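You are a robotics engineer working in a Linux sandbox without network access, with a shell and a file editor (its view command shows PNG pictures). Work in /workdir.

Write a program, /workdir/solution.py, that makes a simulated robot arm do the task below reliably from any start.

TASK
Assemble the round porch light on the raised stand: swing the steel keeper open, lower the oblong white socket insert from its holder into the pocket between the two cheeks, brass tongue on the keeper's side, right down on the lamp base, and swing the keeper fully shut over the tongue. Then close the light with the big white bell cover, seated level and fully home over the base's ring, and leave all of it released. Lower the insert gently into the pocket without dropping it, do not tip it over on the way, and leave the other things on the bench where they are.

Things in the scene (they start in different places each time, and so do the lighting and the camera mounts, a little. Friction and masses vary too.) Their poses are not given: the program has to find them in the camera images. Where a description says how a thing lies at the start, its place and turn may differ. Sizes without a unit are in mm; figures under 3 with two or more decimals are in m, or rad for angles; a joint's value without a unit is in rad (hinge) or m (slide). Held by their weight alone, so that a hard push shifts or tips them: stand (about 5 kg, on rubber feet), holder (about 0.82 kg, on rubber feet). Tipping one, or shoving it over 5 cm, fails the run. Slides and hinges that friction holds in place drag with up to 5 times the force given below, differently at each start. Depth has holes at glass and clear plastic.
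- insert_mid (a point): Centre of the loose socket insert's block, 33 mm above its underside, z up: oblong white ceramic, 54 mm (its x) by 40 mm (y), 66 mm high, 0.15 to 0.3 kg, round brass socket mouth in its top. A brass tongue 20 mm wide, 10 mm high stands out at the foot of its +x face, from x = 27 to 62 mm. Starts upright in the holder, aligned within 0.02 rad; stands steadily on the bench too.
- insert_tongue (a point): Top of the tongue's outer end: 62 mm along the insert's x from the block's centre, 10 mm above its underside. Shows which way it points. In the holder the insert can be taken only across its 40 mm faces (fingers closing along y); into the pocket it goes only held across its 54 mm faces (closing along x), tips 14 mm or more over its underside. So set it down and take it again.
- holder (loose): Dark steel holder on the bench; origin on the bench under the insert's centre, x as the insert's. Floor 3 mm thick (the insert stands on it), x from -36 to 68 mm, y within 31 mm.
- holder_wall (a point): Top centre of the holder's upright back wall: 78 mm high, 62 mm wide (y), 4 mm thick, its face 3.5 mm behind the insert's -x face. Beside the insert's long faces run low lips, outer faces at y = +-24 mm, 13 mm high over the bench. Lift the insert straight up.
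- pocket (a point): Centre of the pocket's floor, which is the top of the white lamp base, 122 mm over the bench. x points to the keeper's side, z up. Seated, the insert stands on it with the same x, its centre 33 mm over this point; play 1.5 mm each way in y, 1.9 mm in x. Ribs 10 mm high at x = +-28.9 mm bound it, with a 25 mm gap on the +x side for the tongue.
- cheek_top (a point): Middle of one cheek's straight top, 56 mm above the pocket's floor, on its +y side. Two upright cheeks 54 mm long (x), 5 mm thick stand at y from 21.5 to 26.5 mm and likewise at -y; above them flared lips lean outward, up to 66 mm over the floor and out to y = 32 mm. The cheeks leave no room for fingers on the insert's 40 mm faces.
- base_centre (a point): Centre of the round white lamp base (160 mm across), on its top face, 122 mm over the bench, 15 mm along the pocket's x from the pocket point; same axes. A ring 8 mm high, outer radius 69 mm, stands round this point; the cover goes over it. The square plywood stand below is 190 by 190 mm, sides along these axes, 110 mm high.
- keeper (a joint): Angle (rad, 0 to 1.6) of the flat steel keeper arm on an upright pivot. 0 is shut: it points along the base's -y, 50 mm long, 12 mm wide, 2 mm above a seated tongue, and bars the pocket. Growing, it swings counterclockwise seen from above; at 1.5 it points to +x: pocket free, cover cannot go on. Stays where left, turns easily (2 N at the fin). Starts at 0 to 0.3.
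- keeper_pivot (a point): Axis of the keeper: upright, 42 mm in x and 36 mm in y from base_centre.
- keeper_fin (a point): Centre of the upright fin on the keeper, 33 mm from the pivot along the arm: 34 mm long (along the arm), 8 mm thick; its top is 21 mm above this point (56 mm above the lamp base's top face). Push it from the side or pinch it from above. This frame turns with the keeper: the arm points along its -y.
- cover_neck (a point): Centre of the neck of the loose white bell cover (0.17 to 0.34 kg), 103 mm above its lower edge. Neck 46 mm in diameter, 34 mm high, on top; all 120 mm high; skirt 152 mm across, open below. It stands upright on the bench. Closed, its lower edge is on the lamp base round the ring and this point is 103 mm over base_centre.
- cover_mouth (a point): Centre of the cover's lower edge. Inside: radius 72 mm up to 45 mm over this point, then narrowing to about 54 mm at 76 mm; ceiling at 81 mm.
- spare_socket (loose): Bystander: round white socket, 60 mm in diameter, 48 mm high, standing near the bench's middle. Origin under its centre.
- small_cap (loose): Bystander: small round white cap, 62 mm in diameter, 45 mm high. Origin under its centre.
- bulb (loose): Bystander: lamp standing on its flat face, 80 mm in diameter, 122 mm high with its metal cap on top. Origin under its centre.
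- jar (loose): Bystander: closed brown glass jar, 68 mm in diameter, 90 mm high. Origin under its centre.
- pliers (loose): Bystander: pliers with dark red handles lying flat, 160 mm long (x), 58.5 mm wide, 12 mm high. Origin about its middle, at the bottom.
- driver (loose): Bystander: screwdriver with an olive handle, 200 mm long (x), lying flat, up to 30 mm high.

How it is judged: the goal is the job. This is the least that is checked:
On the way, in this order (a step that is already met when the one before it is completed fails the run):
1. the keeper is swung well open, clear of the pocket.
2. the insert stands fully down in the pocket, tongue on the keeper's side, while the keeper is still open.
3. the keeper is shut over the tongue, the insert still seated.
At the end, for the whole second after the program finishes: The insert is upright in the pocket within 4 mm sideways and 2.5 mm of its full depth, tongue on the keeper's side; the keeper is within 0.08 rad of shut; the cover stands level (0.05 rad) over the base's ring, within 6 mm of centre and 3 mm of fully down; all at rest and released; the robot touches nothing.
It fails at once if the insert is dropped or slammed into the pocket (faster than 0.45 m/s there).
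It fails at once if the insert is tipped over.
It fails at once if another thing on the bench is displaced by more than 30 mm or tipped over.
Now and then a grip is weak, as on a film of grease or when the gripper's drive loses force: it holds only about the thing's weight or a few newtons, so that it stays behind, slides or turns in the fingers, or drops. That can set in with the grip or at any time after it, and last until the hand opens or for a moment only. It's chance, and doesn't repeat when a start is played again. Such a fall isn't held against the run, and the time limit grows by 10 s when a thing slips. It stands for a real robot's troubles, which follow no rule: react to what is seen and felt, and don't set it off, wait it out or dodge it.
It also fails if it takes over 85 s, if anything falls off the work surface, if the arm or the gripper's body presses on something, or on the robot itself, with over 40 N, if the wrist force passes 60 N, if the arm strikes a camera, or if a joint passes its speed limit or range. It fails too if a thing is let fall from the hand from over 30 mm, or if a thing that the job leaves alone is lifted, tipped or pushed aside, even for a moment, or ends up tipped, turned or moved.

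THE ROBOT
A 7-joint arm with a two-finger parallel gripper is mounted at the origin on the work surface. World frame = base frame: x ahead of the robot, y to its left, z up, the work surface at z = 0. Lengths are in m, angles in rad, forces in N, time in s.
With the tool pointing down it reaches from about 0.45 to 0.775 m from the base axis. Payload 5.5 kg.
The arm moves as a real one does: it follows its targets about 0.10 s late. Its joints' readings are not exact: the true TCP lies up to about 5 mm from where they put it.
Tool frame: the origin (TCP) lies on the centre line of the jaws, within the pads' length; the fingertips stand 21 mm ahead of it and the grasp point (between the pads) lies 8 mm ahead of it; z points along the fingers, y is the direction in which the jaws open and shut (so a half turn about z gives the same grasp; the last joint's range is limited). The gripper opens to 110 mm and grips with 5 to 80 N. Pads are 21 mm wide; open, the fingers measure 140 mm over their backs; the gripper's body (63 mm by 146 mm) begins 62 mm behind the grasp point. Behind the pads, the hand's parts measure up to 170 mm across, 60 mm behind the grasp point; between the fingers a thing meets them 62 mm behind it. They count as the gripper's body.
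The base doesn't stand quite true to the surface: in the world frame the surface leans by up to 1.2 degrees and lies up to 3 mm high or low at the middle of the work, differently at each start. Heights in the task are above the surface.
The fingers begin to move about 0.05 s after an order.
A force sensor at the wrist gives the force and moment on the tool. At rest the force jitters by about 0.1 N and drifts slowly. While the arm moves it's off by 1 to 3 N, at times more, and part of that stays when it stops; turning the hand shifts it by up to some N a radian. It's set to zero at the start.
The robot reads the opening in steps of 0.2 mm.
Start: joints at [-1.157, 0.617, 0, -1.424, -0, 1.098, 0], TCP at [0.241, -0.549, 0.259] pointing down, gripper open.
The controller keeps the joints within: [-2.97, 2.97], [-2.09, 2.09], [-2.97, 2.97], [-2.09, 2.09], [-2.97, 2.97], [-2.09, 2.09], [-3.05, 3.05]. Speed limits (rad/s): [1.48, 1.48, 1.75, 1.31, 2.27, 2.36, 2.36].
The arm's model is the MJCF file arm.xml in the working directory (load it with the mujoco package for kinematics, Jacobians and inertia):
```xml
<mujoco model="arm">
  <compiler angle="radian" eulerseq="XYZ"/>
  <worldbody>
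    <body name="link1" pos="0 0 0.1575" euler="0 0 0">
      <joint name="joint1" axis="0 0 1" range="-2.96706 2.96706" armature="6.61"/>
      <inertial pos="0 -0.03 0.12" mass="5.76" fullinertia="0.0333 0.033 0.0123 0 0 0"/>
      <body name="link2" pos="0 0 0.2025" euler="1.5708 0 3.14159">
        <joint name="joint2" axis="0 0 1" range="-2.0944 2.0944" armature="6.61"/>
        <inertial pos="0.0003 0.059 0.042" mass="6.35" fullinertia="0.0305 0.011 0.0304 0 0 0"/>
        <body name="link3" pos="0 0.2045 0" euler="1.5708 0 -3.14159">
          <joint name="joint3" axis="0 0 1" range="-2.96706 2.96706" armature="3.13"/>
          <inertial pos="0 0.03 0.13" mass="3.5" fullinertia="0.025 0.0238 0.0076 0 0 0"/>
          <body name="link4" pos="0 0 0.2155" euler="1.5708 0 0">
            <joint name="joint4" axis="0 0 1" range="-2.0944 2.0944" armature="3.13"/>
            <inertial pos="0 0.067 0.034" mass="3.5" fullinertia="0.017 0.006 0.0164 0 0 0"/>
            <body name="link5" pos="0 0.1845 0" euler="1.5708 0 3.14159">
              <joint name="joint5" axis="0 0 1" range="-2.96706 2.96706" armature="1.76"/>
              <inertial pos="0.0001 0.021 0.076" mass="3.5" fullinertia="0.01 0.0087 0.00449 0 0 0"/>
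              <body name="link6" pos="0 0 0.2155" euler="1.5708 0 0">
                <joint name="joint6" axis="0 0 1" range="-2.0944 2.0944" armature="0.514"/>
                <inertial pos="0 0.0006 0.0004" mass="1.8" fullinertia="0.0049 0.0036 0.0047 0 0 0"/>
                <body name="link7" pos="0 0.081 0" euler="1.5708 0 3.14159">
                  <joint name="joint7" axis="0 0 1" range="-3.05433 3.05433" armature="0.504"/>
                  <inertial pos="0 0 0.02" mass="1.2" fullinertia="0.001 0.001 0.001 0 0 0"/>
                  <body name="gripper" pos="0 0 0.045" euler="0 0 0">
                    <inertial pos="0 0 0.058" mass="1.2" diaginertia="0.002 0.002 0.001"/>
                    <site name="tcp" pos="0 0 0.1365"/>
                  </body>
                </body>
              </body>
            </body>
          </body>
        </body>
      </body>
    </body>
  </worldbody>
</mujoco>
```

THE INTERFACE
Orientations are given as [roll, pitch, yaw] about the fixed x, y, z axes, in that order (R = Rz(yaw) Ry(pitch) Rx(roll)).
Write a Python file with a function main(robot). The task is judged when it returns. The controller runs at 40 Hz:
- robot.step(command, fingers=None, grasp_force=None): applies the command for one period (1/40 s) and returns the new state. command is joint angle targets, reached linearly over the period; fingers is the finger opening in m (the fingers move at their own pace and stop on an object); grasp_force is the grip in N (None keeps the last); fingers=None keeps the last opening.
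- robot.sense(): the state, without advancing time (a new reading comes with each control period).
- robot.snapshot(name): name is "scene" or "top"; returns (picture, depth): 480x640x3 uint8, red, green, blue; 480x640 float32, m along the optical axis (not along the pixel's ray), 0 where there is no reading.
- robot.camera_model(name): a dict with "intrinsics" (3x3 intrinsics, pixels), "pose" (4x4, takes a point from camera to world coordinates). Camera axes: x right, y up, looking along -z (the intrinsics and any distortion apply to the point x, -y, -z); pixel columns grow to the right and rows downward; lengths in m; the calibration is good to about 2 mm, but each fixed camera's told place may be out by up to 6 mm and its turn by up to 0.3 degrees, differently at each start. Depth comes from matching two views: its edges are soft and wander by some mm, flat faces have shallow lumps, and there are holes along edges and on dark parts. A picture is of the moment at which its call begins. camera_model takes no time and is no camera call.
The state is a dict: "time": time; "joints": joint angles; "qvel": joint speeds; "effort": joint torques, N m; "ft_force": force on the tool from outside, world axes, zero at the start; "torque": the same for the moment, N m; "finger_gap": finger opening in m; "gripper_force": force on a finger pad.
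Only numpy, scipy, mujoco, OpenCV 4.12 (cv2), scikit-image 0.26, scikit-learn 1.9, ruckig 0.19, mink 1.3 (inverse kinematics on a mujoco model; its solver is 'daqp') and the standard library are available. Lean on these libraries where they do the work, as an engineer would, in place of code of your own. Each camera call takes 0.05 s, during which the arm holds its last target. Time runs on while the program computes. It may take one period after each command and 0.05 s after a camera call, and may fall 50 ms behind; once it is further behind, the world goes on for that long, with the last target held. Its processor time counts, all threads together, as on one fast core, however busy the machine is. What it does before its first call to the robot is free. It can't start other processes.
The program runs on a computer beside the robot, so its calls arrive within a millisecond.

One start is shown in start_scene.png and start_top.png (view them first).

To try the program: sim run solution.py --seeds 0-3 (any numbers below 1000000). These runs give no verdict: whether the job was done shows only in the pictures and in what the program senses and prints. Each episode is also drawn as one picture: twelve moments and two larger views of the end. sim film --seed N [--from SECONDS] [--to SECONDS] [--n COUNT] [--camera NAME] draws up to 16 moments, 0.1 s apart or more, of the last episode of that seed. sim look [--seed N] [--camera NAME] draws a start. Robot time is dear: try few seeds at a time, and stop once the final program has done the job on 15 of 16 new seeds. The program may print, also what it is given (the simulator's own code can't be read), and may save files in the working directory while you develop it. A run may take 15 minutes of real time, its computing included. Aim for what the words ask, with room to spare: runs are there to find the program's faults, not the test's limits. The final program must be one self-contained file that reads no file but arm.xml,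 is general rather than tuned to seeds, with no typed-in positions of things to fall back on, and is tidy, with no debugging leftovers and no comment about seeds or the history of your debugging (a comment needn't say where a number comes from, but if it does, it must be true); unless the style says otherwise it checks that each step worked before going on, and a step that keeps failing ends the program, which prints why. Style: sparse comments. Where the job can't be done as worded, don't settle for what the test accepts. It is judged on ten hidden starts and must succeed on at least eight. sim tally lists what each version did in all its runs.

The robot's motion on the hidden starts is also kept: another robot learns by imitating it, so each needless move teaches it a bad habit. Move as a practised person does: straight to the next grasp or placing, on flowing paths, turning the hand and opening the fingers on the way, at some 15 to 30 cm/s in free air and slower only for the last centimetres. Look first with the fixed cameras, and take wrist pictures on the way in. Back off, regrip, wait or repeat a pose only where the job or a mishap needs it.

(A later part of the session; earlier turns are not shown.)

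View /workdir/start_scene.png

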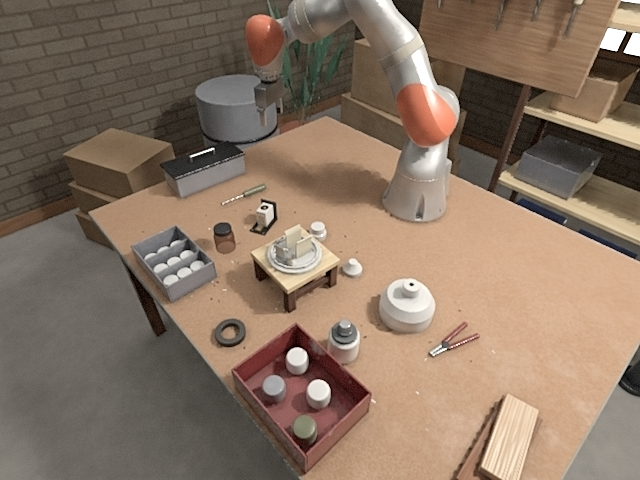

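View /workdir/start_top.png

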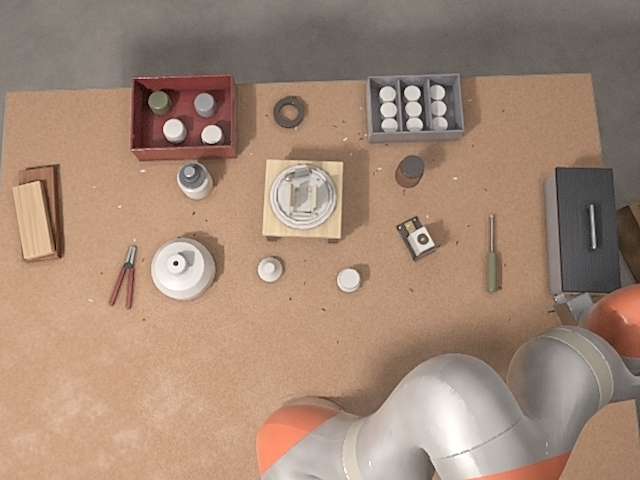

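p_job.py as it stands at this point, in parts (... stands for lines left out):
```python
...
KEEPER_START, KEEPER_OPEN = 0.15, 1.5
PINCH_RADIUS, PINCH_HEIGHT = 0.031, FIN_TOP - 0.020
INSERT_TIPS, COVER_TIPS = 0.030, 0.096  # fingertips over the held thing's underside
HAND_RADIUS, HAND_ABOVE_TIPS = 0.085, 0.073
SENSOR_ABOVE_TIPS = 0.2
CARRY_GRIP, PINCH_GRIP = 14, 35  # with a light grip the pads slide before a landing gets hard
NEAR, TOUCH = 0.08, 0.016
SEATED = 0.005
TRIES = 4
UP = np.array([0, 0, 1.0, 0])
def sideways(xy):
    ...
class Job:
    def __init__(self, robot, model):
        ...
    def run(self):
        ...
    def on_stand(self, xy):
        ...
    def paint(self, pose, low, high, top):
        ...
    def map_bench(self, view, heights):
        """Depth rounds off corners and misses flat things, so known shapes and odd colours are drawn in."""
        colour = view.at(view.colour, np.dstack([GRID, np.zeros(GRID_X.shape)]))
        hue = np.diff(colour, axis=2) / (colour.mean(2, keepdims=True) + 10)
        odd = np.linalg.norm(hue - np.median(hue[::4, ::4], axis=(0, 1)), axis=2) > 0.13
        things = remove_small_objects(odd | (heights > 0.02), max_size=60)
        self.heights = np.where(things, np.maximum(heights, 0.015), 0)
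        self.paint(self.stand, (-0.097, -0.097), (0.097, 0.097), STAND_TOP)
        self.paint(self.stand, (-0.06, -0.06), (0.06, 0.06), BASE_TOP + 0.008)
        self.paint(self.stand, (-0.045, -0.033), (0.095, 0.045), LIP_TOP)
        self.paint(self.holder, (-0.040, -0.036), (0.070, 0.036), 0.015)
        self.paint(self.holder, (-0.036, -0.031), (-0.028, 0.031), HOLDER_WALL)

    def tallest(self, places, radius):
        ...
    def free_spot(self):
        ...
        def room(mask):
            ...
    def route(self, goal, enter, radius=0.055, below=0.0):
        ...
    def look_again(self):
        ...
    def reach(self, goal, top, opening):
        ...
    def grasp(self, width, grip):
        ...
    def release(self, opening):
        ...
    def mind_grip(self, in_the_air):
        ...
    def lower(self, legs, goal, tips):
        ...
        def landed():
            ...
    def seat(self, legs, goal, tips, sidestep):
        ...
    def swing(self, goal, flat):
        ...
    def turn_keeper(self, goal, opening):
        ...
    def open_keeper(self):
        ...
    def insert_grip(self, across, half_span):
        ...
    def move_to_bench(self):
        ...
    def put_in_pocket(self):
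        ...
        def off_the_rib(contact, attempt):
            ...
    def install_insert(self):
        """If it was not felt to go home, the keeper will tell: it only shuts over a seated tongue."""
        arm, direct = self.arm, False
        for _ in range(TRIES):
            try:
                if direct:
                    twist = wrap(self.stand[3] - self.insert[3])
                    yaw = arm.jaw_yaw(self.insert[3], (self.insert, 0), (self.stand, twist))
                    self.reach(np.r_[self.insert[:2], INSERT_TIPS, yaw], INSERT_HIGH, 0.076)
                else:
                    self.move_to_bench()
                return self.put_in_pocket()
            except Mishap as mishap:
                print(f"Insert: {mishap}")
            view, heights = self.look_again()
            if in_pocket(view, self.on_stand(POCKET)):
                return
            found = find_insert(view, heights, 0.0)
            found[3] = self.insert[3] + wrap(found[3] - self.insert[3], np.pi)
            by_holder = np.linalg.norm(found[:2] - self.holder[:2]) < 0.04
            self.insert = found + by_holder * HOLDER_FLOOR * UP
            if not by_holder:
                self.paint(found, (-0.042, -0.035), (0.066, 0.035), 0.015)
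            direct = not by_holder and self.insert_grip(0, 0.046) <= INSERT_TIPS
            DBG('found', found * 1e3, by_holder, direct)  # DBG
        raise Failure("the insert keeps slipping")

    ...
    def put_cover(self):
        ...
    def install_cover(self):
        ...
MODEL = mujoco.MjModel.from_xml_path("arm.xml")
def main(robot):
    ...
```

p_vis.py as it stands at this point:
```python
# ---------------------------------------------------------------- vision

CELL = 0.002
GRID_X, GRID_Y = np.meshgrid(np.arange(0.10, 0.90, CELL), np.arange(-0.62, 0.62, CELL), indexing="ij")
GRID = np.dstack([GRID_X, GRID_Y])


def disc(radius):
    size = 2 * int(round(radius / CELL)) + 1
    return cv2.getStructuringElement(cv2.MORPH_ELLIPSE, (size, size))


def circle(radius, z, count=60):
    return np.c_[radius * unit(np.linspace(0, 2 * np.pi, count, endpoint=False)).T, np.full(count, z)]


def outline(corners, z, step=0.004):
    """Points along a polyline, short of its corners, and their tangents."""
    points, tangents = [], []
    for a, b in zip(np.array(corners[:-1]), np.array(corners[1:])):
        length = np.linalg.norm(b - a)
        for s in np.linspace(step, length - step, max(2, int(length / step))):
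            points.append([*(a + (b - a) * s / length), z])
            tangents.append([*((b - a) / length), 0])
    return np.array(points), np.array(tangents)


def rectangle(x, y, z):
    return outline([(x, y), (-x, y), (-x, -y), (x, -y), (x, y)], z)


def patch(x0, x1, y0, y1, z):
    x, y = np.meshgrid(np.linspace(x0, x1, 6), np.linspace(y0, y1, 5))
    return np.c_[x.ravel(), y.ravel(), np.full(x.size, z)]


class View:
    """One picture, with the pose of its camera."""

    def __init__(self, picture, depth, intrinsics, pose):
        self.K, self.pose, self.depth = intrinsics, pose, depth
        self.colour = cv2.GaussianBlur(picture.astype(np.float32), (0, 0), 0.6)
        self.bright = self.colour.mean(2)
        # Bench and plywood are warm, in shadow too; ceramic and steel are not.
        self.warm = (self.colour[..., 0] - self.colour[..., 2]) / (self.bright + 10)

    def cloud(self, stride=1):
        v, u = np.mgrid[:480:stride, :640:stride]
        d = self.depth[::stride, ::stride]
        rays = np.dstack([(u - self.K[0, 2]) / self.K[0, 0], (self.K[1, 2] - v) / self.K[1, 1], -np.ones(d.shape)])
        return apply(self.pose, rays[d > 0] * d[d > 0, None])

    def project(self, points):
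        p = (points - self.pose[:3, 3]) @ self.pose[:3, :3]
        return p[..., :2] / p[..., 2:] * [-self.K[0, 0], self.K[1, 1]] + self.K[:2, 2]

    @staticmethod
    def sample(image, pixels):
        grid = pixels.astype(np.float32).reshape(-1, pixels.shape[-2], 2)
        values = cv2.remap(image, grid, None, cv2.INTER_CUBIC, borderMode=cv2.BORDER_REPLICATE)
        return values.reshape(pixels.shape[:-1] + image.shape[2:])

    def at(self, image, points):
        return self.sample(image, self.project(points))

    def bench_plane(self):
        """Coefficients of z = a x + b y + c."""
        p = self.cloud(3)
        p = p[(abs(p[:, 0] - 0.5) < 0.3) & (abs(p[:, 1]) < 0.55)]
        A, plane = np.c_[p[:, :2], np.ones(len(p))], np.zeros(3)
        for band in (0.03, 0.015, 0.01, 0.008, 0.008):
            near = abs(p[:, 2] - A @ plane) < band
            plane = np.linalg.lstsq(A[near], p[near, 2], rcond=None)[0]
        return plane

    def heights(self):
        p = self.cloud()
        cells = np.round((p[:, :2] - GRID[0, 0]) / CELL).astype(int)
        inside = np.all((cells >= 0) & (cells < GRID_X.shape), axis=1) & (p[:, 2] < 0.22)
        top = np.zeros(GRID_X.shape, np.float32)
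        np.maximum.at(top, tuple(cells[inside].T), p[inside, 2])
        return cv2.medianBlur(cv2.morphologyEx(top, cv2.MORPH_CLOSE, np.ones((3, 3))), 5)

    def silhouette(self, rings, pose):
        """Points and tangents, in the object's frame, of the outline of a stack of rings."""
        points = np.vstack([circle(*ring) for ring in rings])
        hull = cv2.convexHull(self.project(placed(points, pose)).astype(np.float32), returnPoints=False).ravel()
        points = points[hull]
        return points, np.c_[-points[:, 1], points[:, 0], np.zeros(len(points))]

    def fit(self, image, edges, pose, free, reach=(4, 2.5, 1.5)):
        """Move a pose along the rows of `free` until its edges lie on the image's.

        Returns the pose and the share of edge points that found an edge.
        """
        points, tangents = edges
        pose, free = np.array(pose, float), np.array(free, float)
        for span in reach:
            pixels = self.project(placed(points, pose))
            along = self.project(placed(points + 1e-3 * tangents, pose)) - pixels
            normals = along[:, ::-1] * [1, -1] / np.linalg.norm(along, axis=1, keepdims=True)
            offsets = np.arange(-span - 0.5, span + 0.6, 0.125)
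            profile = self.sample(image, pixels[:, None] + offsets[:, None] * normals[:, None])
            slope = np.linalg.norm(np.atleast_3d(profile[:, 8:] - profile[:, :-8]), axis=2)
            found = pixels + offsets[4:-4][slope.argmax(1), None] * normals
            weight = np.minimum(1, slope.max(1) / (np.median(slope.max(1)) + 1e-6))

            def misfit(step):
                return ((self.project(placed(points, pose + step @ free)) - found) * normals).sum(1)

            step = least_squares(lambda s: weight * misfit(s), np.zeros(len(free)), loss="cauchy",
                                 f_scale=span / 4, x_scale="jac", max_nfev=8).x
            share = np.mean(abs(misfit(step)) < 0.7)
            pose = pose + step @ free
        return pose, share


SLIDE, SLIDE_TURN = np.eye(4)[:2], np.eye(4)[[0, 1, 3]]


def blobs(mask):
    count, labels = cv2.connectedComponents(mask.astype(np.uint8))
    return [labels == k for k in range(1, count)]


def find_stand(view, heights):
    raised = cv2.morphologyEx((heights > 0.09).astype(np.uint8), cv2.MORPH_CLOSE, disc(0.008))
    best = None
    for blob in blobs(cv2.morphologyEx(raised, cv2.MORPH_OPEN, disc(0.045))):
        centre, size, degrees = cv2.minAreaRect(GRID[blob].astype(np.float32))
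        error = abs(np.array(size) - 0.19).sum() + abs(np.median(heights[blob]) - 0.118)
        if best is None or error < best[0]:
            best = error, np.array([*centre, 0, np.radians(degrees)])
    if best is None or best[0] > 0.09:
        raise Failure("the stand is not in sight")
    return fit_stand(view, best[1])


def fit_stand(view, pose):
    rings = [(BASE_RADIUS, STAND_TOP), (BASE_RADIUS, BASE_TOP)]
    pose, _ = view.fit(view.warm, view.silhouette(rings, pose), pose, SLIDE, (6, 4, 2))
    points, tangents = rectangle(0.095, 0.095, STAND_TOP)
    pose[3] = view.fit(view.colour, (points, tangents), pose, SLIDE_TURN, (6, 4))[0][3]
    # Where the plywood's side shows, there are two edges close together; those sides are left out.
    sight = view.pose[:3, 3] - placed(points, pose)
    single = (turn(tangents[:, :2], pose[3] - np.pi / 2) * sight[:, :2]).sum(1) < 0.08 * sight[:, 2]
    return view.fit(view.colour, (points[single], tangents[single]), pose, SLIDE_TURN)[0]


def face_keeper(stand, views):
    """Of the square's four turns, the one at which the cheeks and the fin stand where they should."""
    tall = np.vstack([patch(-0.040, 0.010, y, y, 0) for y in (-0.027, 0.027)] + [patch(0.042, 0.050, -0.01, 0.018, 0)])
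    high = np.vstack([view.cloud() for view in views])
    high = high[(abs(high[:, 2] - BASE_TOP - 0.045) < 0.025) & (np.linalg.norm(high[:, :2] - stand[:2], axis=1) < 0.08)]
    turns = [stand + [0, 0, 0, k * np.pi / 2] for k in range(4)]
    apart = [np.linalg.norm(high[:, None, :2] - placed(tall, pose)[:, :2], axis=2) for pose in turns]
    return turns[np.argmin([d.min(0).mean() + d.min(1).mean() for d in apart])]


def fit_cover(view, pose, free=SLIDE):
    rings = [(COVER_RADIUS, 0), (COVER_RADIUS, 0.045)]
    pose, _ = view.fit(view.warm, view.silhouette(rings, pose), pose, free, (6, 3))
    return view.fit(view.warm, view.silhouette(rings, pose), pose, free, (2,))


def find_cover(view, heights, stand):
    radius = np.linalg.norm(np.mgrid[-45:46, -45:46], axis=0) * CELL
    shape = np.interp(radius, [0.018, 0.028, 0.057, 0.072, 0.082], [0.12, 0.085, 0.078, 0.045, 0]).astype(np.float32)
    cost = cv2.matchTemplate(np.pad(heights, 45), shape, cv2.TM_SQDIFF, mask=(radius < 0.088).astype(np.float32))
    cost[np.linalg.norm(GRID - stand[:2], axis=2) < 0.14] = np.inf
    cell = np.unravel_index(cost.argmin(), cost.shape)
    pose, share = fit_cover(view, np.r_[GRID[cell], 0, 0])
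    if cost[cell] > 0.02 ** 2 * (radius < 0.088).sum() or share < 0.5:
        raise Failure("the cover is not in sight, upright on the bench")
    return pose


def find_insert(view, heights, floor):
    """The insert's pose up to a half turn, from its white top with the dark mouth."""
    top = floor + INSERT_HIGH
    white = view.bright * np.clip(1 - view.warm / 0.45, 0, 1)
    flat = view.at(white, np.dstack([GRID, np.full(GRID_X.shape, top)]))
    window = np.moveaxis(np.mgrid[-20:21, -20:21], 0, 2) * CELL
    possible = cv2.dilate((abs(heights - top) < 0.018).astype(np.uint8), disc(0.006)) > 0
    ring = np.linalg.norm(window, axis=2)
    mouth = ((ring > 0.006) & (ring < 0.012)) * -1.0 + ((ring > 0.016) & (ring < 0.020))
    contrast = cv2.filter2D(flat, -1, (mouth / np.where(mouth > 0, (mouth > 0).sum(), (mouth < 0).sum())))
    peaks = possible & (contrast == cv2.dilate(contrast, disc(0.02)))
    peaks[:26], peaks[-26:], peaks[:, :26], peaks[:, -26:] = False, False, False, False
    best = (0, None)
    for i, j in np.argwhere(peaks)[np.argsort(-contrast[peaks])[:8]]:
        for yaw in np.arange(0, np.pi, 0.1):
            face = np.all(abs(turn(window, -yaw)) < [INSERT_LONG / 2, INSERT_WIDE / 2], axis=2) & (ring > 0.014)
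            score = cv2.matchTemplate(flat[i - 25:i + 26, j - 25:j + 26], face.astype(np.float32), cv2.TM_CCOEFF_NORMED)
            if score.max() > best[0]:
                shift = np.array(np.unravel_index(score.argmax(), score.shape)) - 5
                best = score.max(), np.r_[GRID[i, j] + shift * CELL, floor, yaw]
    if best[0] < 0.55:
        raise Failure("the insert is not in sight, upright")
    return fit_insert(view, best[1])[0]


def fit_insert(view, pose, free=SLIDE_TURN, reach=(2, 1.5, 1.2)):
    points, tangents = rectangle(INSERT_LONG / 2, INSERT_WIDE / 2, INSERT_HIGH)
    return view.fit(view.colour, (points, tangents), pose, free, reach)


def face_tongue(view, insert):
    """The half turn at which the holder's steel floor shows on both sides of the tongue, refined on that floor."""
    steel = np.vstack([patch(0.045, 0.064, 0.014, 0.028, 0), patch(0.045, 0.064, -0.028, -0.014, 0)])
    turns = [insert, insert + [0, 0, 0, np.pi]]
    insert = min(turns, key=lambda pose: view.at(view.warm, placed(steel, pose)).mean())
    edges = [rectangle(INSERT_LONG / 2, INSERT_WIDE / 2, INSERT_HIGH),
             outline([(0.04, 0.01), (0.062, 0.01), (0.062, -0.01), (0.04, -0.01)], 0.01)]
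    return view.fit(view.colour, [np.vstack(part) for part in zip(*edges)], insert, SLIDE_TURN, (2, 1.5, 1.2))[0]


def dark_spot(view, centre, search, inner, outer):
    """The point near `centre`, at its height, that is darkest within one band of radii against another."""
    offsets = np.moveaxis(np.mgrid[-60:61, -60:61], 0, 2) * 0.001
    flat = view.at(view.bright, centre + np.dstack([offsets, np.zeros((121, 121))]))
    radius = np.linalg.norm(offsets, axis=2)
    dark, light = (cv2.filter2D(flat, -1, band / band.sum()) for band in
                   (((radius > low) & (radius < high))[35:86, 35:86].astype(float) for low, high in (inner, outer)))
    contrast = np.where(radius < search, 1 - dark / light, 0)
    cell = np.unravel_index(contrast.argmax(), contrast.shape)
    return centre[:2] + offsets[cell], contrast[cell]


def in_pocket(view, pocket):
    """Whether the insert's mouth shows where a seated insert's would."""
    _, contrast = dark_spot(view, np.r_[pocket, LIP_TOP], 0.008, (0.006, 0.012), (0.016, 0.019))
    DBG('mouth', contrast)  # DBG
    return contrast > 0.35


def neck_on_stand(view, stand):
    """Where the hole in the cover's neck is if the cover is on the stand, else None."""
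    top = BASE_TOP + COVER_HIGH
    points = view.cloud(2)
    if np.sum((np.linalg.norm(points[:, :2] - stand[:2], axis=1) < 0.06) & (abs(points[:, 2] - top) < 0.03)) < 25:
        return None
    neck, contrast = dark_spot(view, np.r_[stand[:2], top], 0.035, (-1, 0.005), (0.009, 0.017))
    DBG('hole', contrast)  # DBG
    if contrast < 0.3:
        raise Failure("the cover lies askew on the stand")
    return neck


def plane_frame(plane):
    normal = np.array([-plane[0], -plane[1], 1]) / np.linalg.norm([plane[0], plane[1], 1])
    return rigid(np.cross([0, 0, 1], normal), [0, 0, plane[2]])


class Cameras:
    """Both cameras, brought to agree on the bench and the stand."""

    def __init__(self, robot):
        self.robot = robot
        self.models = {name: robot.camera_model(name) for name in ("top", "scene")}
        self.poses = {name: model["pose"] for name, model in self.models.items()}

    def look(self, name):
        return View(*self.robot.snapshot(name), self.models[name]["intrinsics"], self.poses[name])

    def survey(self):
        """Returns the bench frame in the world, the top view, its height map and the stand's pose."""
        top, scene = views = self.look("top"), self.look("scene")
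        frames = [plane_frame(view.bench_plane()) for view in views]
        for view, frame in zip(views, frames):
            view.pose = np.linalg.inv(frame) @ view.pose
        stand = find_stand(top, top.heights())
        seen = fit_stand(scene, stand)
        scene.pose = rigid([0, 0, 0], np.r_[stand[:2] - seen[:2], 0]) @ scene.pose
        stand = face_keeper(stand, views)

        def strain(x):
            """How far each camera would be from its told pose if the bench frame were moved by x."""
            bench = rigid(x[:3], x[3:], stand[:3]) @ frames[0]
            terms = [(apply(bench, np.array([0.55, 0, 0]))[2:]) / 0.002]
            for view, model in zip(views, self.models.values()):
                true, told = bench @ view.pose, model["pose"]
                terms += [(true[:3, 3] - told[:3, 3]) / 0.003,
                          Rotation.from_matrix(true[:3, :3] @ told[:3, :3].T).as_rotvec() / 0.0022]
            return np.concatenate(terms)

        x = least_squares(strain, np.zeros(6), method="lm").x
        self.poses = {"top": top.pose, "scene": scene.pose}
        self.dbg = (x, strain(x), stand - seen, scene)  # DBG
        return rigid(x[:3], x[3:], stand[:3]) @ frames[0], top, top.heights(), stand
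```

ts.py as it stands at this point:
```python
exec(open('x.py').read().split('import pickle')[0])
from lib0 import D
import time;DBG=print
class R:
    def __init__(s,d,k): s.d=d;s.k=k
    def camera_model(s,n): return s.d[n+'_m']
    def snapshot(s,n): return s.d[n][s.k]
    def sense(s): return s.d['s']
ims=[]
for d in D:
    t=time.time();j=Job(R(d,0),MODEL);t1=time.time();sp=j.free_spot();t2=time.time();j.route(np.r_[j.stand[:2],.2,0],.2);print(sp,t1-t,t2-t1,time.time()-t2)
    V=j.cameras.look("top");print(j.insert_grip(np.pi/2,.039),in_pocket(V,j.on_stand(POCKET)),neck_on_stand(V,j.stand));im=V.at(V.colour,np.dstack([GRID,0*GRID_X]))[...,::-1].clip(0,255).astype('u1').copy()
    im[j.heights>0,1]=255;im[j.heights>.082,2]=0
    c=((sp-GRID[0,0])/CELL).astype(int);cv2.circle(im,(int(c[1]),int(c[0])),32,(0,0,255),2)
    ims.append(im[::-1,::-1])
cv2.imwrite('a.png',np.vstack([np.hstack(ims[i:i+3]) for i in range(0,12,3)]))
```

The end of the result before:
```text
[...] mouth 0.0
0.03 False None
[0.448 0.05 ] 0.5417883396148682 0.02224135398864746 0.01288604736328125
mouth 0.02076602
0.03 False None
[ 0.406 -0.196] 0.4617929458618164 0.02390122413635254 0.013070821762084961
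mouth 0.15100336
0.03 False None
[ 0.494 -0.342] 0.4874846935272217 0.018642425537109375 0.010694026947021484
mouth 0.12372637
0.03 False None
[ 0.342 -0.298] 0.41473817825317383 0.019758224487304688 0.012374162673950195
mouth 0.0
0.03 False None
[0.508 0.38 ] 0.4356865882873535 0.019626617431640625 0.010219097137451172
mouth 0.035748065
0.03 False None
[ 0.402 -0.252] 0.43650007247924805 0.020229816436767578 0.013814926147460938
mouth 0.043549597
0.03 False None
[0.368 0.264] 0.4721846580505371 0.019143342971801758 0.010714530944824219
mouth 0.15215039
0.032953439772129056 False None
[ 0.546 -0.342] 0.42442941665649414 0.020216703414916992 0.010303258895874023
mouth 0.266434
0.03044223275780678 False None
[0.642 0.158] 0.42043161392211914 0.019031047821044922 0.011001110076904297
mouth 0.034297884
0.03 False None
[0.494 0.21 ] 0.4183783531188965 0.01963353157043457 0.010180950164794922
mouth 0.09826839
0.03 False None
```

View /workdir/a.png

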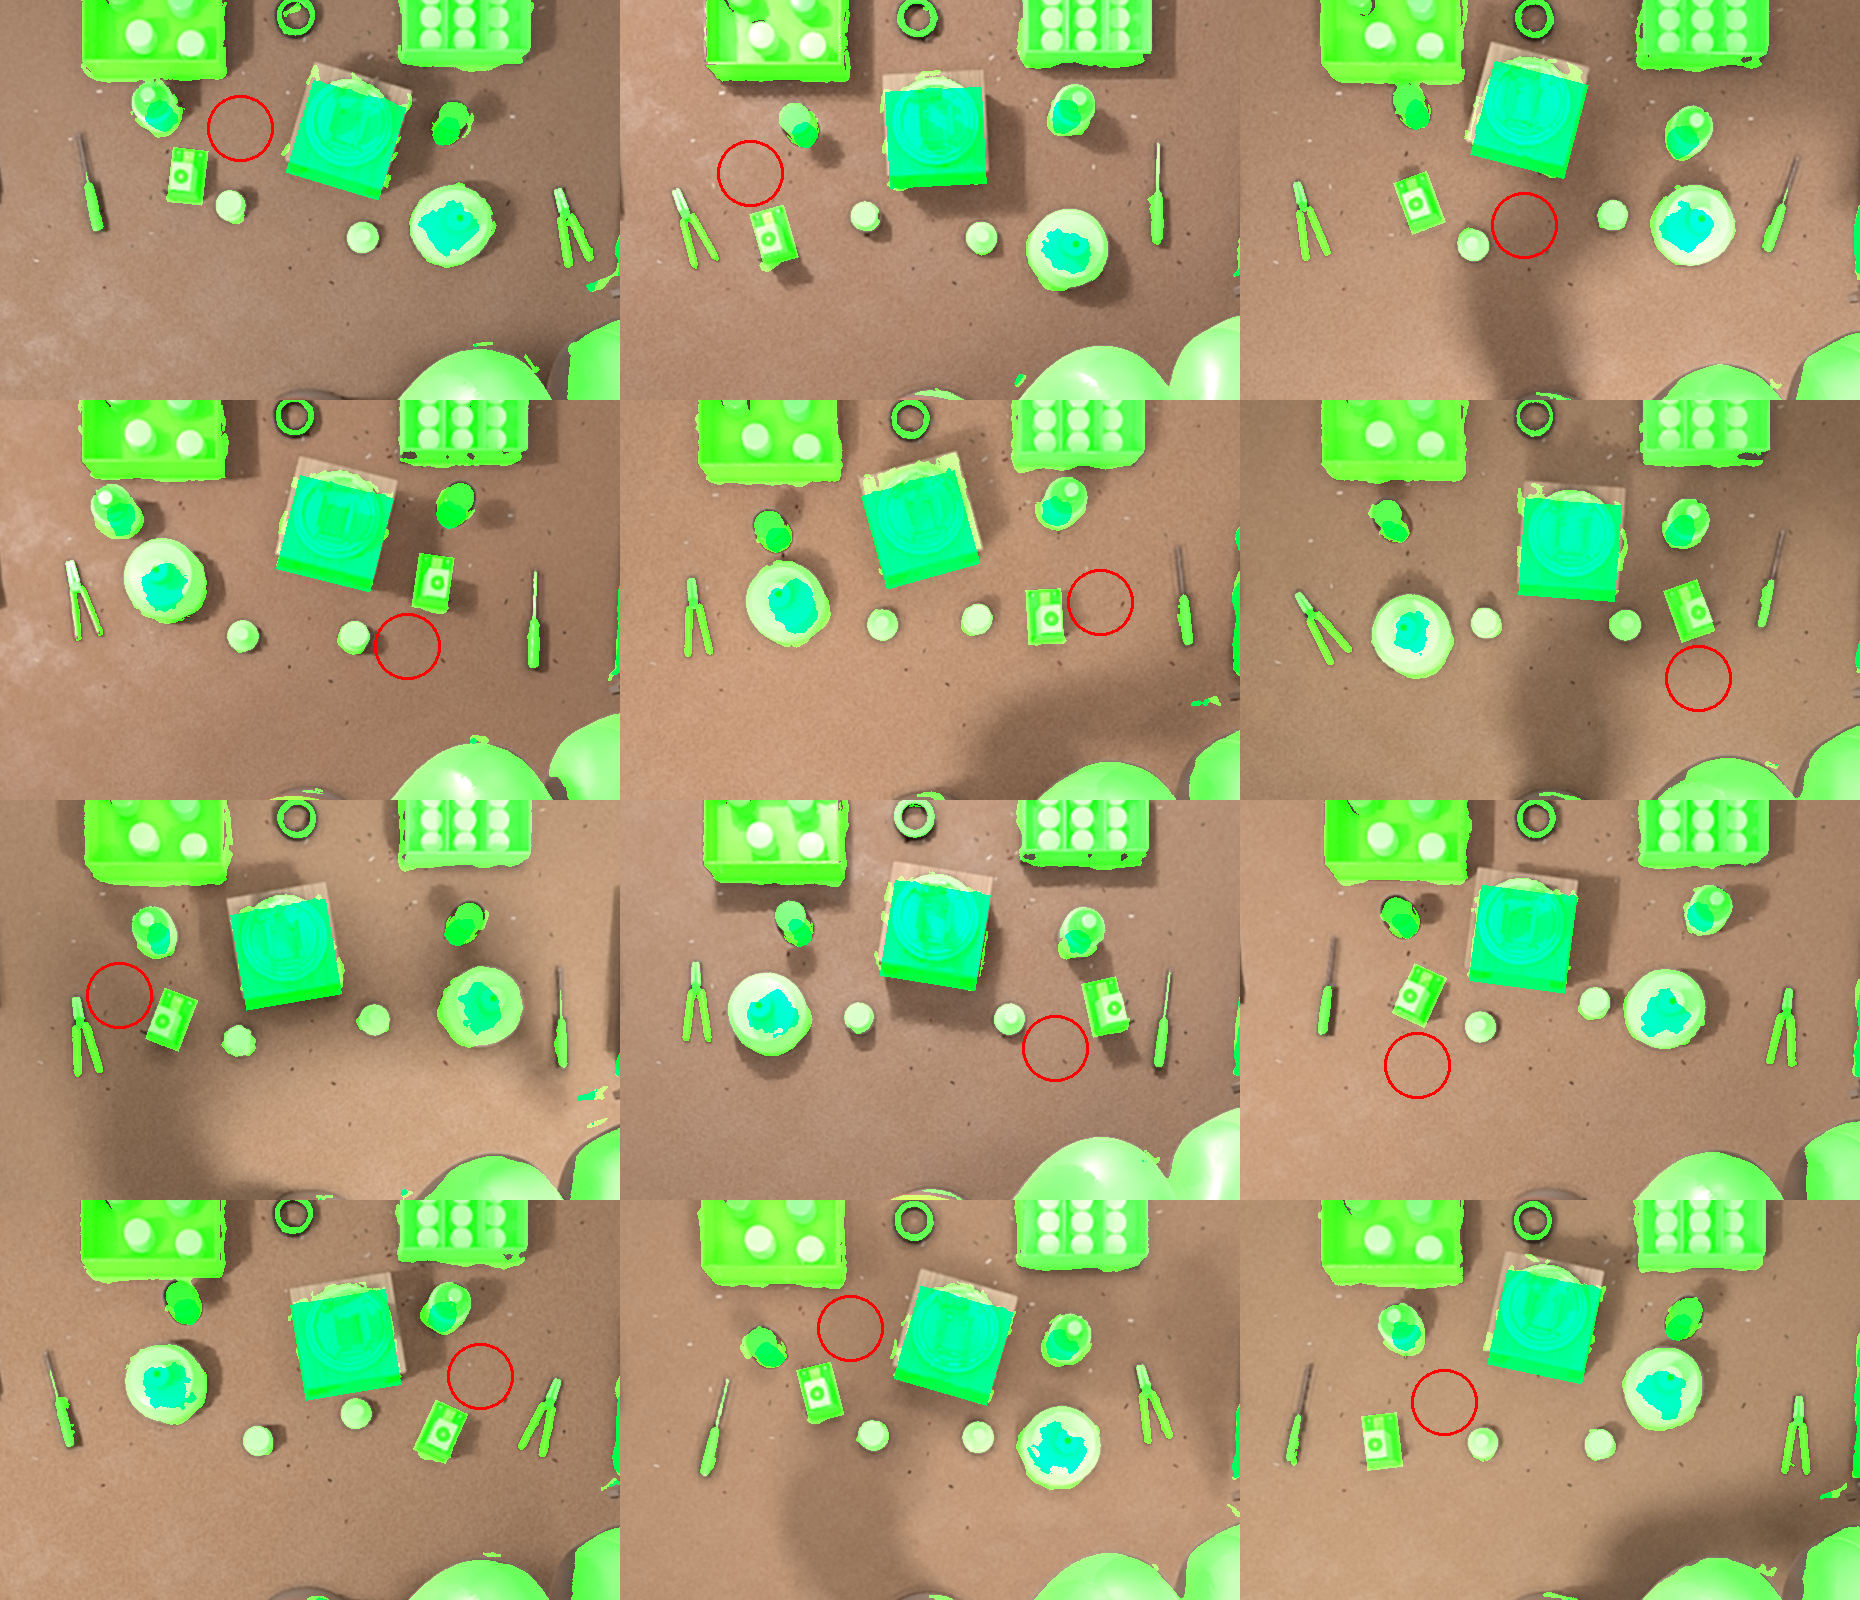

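```bash
cd /workdir; python - <<'E'
s=open('p_job.py').read()
s=s.replace('''        things = remove_small_objects(odd | (heights''','''        bright = colour.mean(2).clip(1, 255).astype(np.uint8)
        thin = abs(bright / cv2.medianBlur(bright, 11) - 1) > 0.15
        things = remove_small_objects(odd | thin | (heights''')
s=s.replace("if in_pocket(view, self.on_stand(POCKET)):","if np.median(heights[np.linalg.norm(GRID - self.on_stand(POCKET), axis=2) < 0.01]) > LIP_TOP - 0.018:")
open('p_job.py','w').write(s)
s=open('p_vis.py').read()
a=s.index('def dark_spot');b=s.index('def plane_frame')
s=s[:a]+'''def neck_on_stand(view, stand):
    """Where the dark hole in the cover's neck is if the cover is on the stand, else None."""
    centre = np.r_[stand[:2], BASE_TOP + COVER_HIGH]
    points = view.cloud(2) - centre
    if np.sum((np.linalg.norm(points[:, :2], axis=1) < 0.06) & (abs(points[:, 2]) < 0.03)) < 25:
        return None
    offsets = np.moveaxis(np.mgrid[-35:36, -35:36], 0, 2) * 0.001
    flat = view.at(view.bright, centre + np.dstack([offsets, np.zeros(offsets.shape[:2])]))
    contrast = 1 - cv2.GaussianBlur(flat, (0, 0), 2) / cv2.GaussianBlur(flat, (0, 0), 8)
    DBG('hole', contrast.max())  # DBG
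    if contrast.max() < 0.3:
        raise Failure("the cover lies askew on the stand")
    return centre[:2] + offsets[np.unravel_index(contrast.argmax(), contrast.shape)]


'''+s[b:]
open('p_vis.py','w').write(s)
E
sh mk.sh; sed -i 's/in_pocket(V,j.on_stand(POCKET))/np.median(V.heights()[np.linalg.norm(GRID - j.on_stand(POCKET), axis=2) < 0.01])/' ts.py;  OMP_NUM_THREADS=1 python ts.py
cat > f_rib.py <<'E'
POCKET=POCKET+[0.0035,0.003]
_pc=Job.put_cover
def pc(s):
    if s.cover[2]==0: s.cover[:2]+=0.006*unit(s.arm.target[3]+np.pi/2)
    _pc(s)
Job.put_cover=pc
_sw=Job.swing;_n=[0]
def sw(s,g,f):
    _n[0]+=1
    if _n[0] in(1,3): s.arm.grip=5
    _sw(s,g,f)
Job.swing=sw
E
cat > f_stay.py <<'E'
_g=Job.grasp;_seen=set();_st=Logged.step;_W={}
def g(s,w,grip):
    _g(s,w,grip)
    if w>.02 and w not in _seen:
        _seen.add(w);_W.update(z=s.arm.target[2]+(.028 if w==NECK_WIDE else .04),w=w,a=s.arm)
Job.grasp=g
def st(s,q,fingers=None,grasp_force=None):
    if _W:
        if _W['a'].pose()[2]<_W['z']: fingers=_W['w']+.003
        else: fingers=0.;_W.clear()
    return _st(s,q,fingers,grasp_force)
Logged.step=st
E
cat > f_slide.py <<'E'
_g=Job.grasp;_seen=set()
def g(s,w,grip):
    if w>.02 and w not in _seen:
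        _seen.add(w);s.arm.move([(s.arm.target+.011*UP,NEAR,0)])
    _g(s,w,grip)
Job.grasp=g
E
for f in rib stay slide; do cat x.py f_$f.py > x_$f.py; done; sim run x_rib.py --seeds 6; sim run x_stay.py --seeds 7; sim run x_slide.py --seeds 8
```

View /workdir/a.png

```text
[0.642 0.138] 0.45325636863708496 0.020403146743774414 0.011706113815307617
0.03 0.12301666 None
[0.552 0.358] 0.43087100982666016 0.01810145378112793 0.010785102844238281
0.03 0.12327673 None
[0.58  0.374] 0.41429781913757324 0.01971745491027832 0.010124683380126953
0.03 0.12287115 None
[ 0.406 -0.198] 0.4240906238555908 0.0187380313873291 0.010876893997192383
0.03 0.123193756 None
[ 0.494 -0.342] 0.41154026985168457 0.018382787704467773 0.010183095932006836
0.03 0.11989086 None
[ 0.342 -0.298] 0.4282519817352295 0.0196683406829834 0.010378599166870117
0.03 0.12582658 None
[0.33 0.31] 0.4154520034790039 0.018474817276000977 0.011003255844116211
0.03 0.12212453 None
[ 0.39  -0.256] 0.41858673095703125 0.018441438674926758 0.011161565780639648
0.03 0.12461373 None
[0.368 0.264] 0.4213235378265381 0.018839359283447266 0.010562896728515625
0.032953439772129056 0.12401748 None
[ 0.546 -0.342] 0.4159278869628906 0.019049882888793945 0.010559558868408203
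0.03044223275780678 0.11866957 None
[0.642 0.158] 0.4217076301574707 0.018085002899169922 0.010576486587524414
0.03 0.1179382 None
[0.494 0.21 ] 0.41759324073791504 0.018735170364379883 0.010433673858642578
0.03 0.12420493 None
seed 6: ran (39.06 s, 0.51 s of it while the program computed)
  peaks (forces smoothed over 0.04 s; joint_speed as a share of its limit): {'wrist_N': 24.52, 'joint_speed': 0.7}
  printed:
    logs/98795.pkl
    4.4 grasp 1.33 8.33 17 34.1
    Keeper: the keeper stopped short
    7.6 grasp 0.0 8.09 9 34.3
    8.4 shift [-0.74 -2.02] 65 0.43
    8.4 tips 30.0 [ 342. -298.]
    12.0 grasp 1.32 39.98 16 13.92
    14.7 land True -1.0 [-6.52 10.73 68.72] [ 2.96 -6.88] [-0. -0.]
    17.1 grasp 0.32 54.03 16 13.98
    20.4 land True 10.02 [-5.38 -0.66 24.05] [21.    5.62] [ 0. -0.]
    21.1 sidestep [-2.99  0.21  0.    0.  ] False
    22.0 land True -0.13 [-13.61   2.63  58.6 ] [-3.19 -3.17] [0. 0.]
    24.8 grasp 0.0 7.85 11 34.85
    Keeper: the keeper stopped short
    28.2 grasp 0.0 8.09 9 34.34
    32.0 grasp 0.0 45.7 12 14.0
    35.5 land True 7.33 [-0.76 -7.64 26.9 ] [-20.77  38.94] [-0. -0.]
    36.3 sidestep [-1.65  3.09  0.    0.  ] False
    36.9 land True 1.57 [ 2.62 13.83 21.75] [  0.07 -64.99] [0.02 0.04]
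    Done: the insert is seated, the keeper shut and the cover on.
seed 6 drawn, picture: /workdir/pics/film_22_6.png
1 run
seed 7: ran (50.84 s, 1.14 s of it while the program computed)
  peaks (forces smoothed over 0.04 s; joint_speed as a share of its limit): {'wrist_N': 18.62, 'joint_speed': 0.7}
  printed:
    logs/21767.pkl
    4.5 grasp 0.0 8.33 16 34.81
    6.6 shift [ 1.35 -6.07] 77 0.34
    6.6 tips 30.0 [ 390. -256.]
    10.2 grasp 0.0 39.98 10 13.96
    10.3 sag 21.0 0.0
    10.3 sag 31.5 0.0
    10.3 sag 47.25 0.0
    10.3 sag 70.88 0.0
    Insert: it slipped from the fingers
    13.3 found [ 471.   -354.29    0.    224.45] True False
    13.3 tips 30.0 [ 390. -256.]
    16.5 grasp 0.0 39.98 10 14.0
    18.7 land True 6.3 [ 3.36  7.72 41.63] [-7.55 -7.7 ] [-0.01  0.03]
    21.1 grasp 0.8 54.03 16 13.99
    21.1 sag 21.0 0.0
    21.2 sag 31.5 0.0
    21.2 sag 47.25 0.0
    21.2 sag 70.88 0.0
    Insert: it slipped from the fingers
    24.1 found [ 391.81 -256.41    0.   -159.55] False True
    27.1 grasp 0.0 54.03 11 14.0
    30.9 land True 2.85 [-11.24   1.62  52.68] [-0.53 -2.78] [ 0. -0.]
    33.6 grasp 0.0 7.85 11 34.92
    39.0 grasp 0.0 45.7 12 14.0
    39.1 sag 21.0 0.0
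    39.1 sag 31.5 0.0
    39.1 sag 47.25 0.0
    39.1 sag 70.88 0.0
    Cover: it slipped from the fingers
    41.9 neck None
    44.7 grasp 0.0 45.7 12 14.0
    48.7 land True 0.45 [-7.26  1.82 51.89] [  0.14 -10.57] [ 0. -0.]
    Done: the insert is seated, the keeper shut and the cover on.
seed 7 drawn, picture: /workdir/pics/film_23_7.png
1 run
seed 8: ran (36.24 s, 0.39 s of it while the program computed)
  peaks (forces smoothed over 0.04 s; joint_speed as a share of its limit): {'wrist_N': 23.15, 'joint_speed': 0.69}
  printed:
    logs/30672.pkl
    4.8 grasp 1.22 7.85 30 34.94
    6.9 shift [-0.34  3.51] 77 0.11
    6.9 tips 30.0 [330. 310.]
    10.3 grasp 0.0 39.98 10 13.99
    12.3 land True 10.16 [-5.15 -3.63 57.46] [ 3.31 -4.69] [-0. -0.]
    15.0 grasp 0.0 54.03 16 14.0
    18.3 land True 10.86 [-13.85  -0.47  60.83] [ 0.99 -1.2 ] [-0. -0.]
    18.9 sidestep [-2.96 -0.51  0.    0.  ] True
    19.4 land True 10.82 [-9.61 -0.91 38.63] [ 1.76 -0.8 ] [0. 0.]
    22.1 grasp 0.0 7.85 11 35.0
    27.9 grasp 0.0 45.7 12 14.0
    31.1 land True 11.93 [-10.61  -3.44  60.38] [10.53  4.9 ] [ 0.   -0.01]
    31.7 sidestep [3.17 1.48 0.   0.  ] True
    32.3 land True 11.97 [-4.92 -2.08 34.07] [6.06 7.56] [ 0. -0.]
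    Cover: it was not felt to go home
    34.9 hole 0.63
    34.9 neck [1. 2.]
    Done: the insert is seated, the keeper shut and the cover on.
seed 8 drawn, picture: /workdir/pics/film_24_8.png
1 run
```

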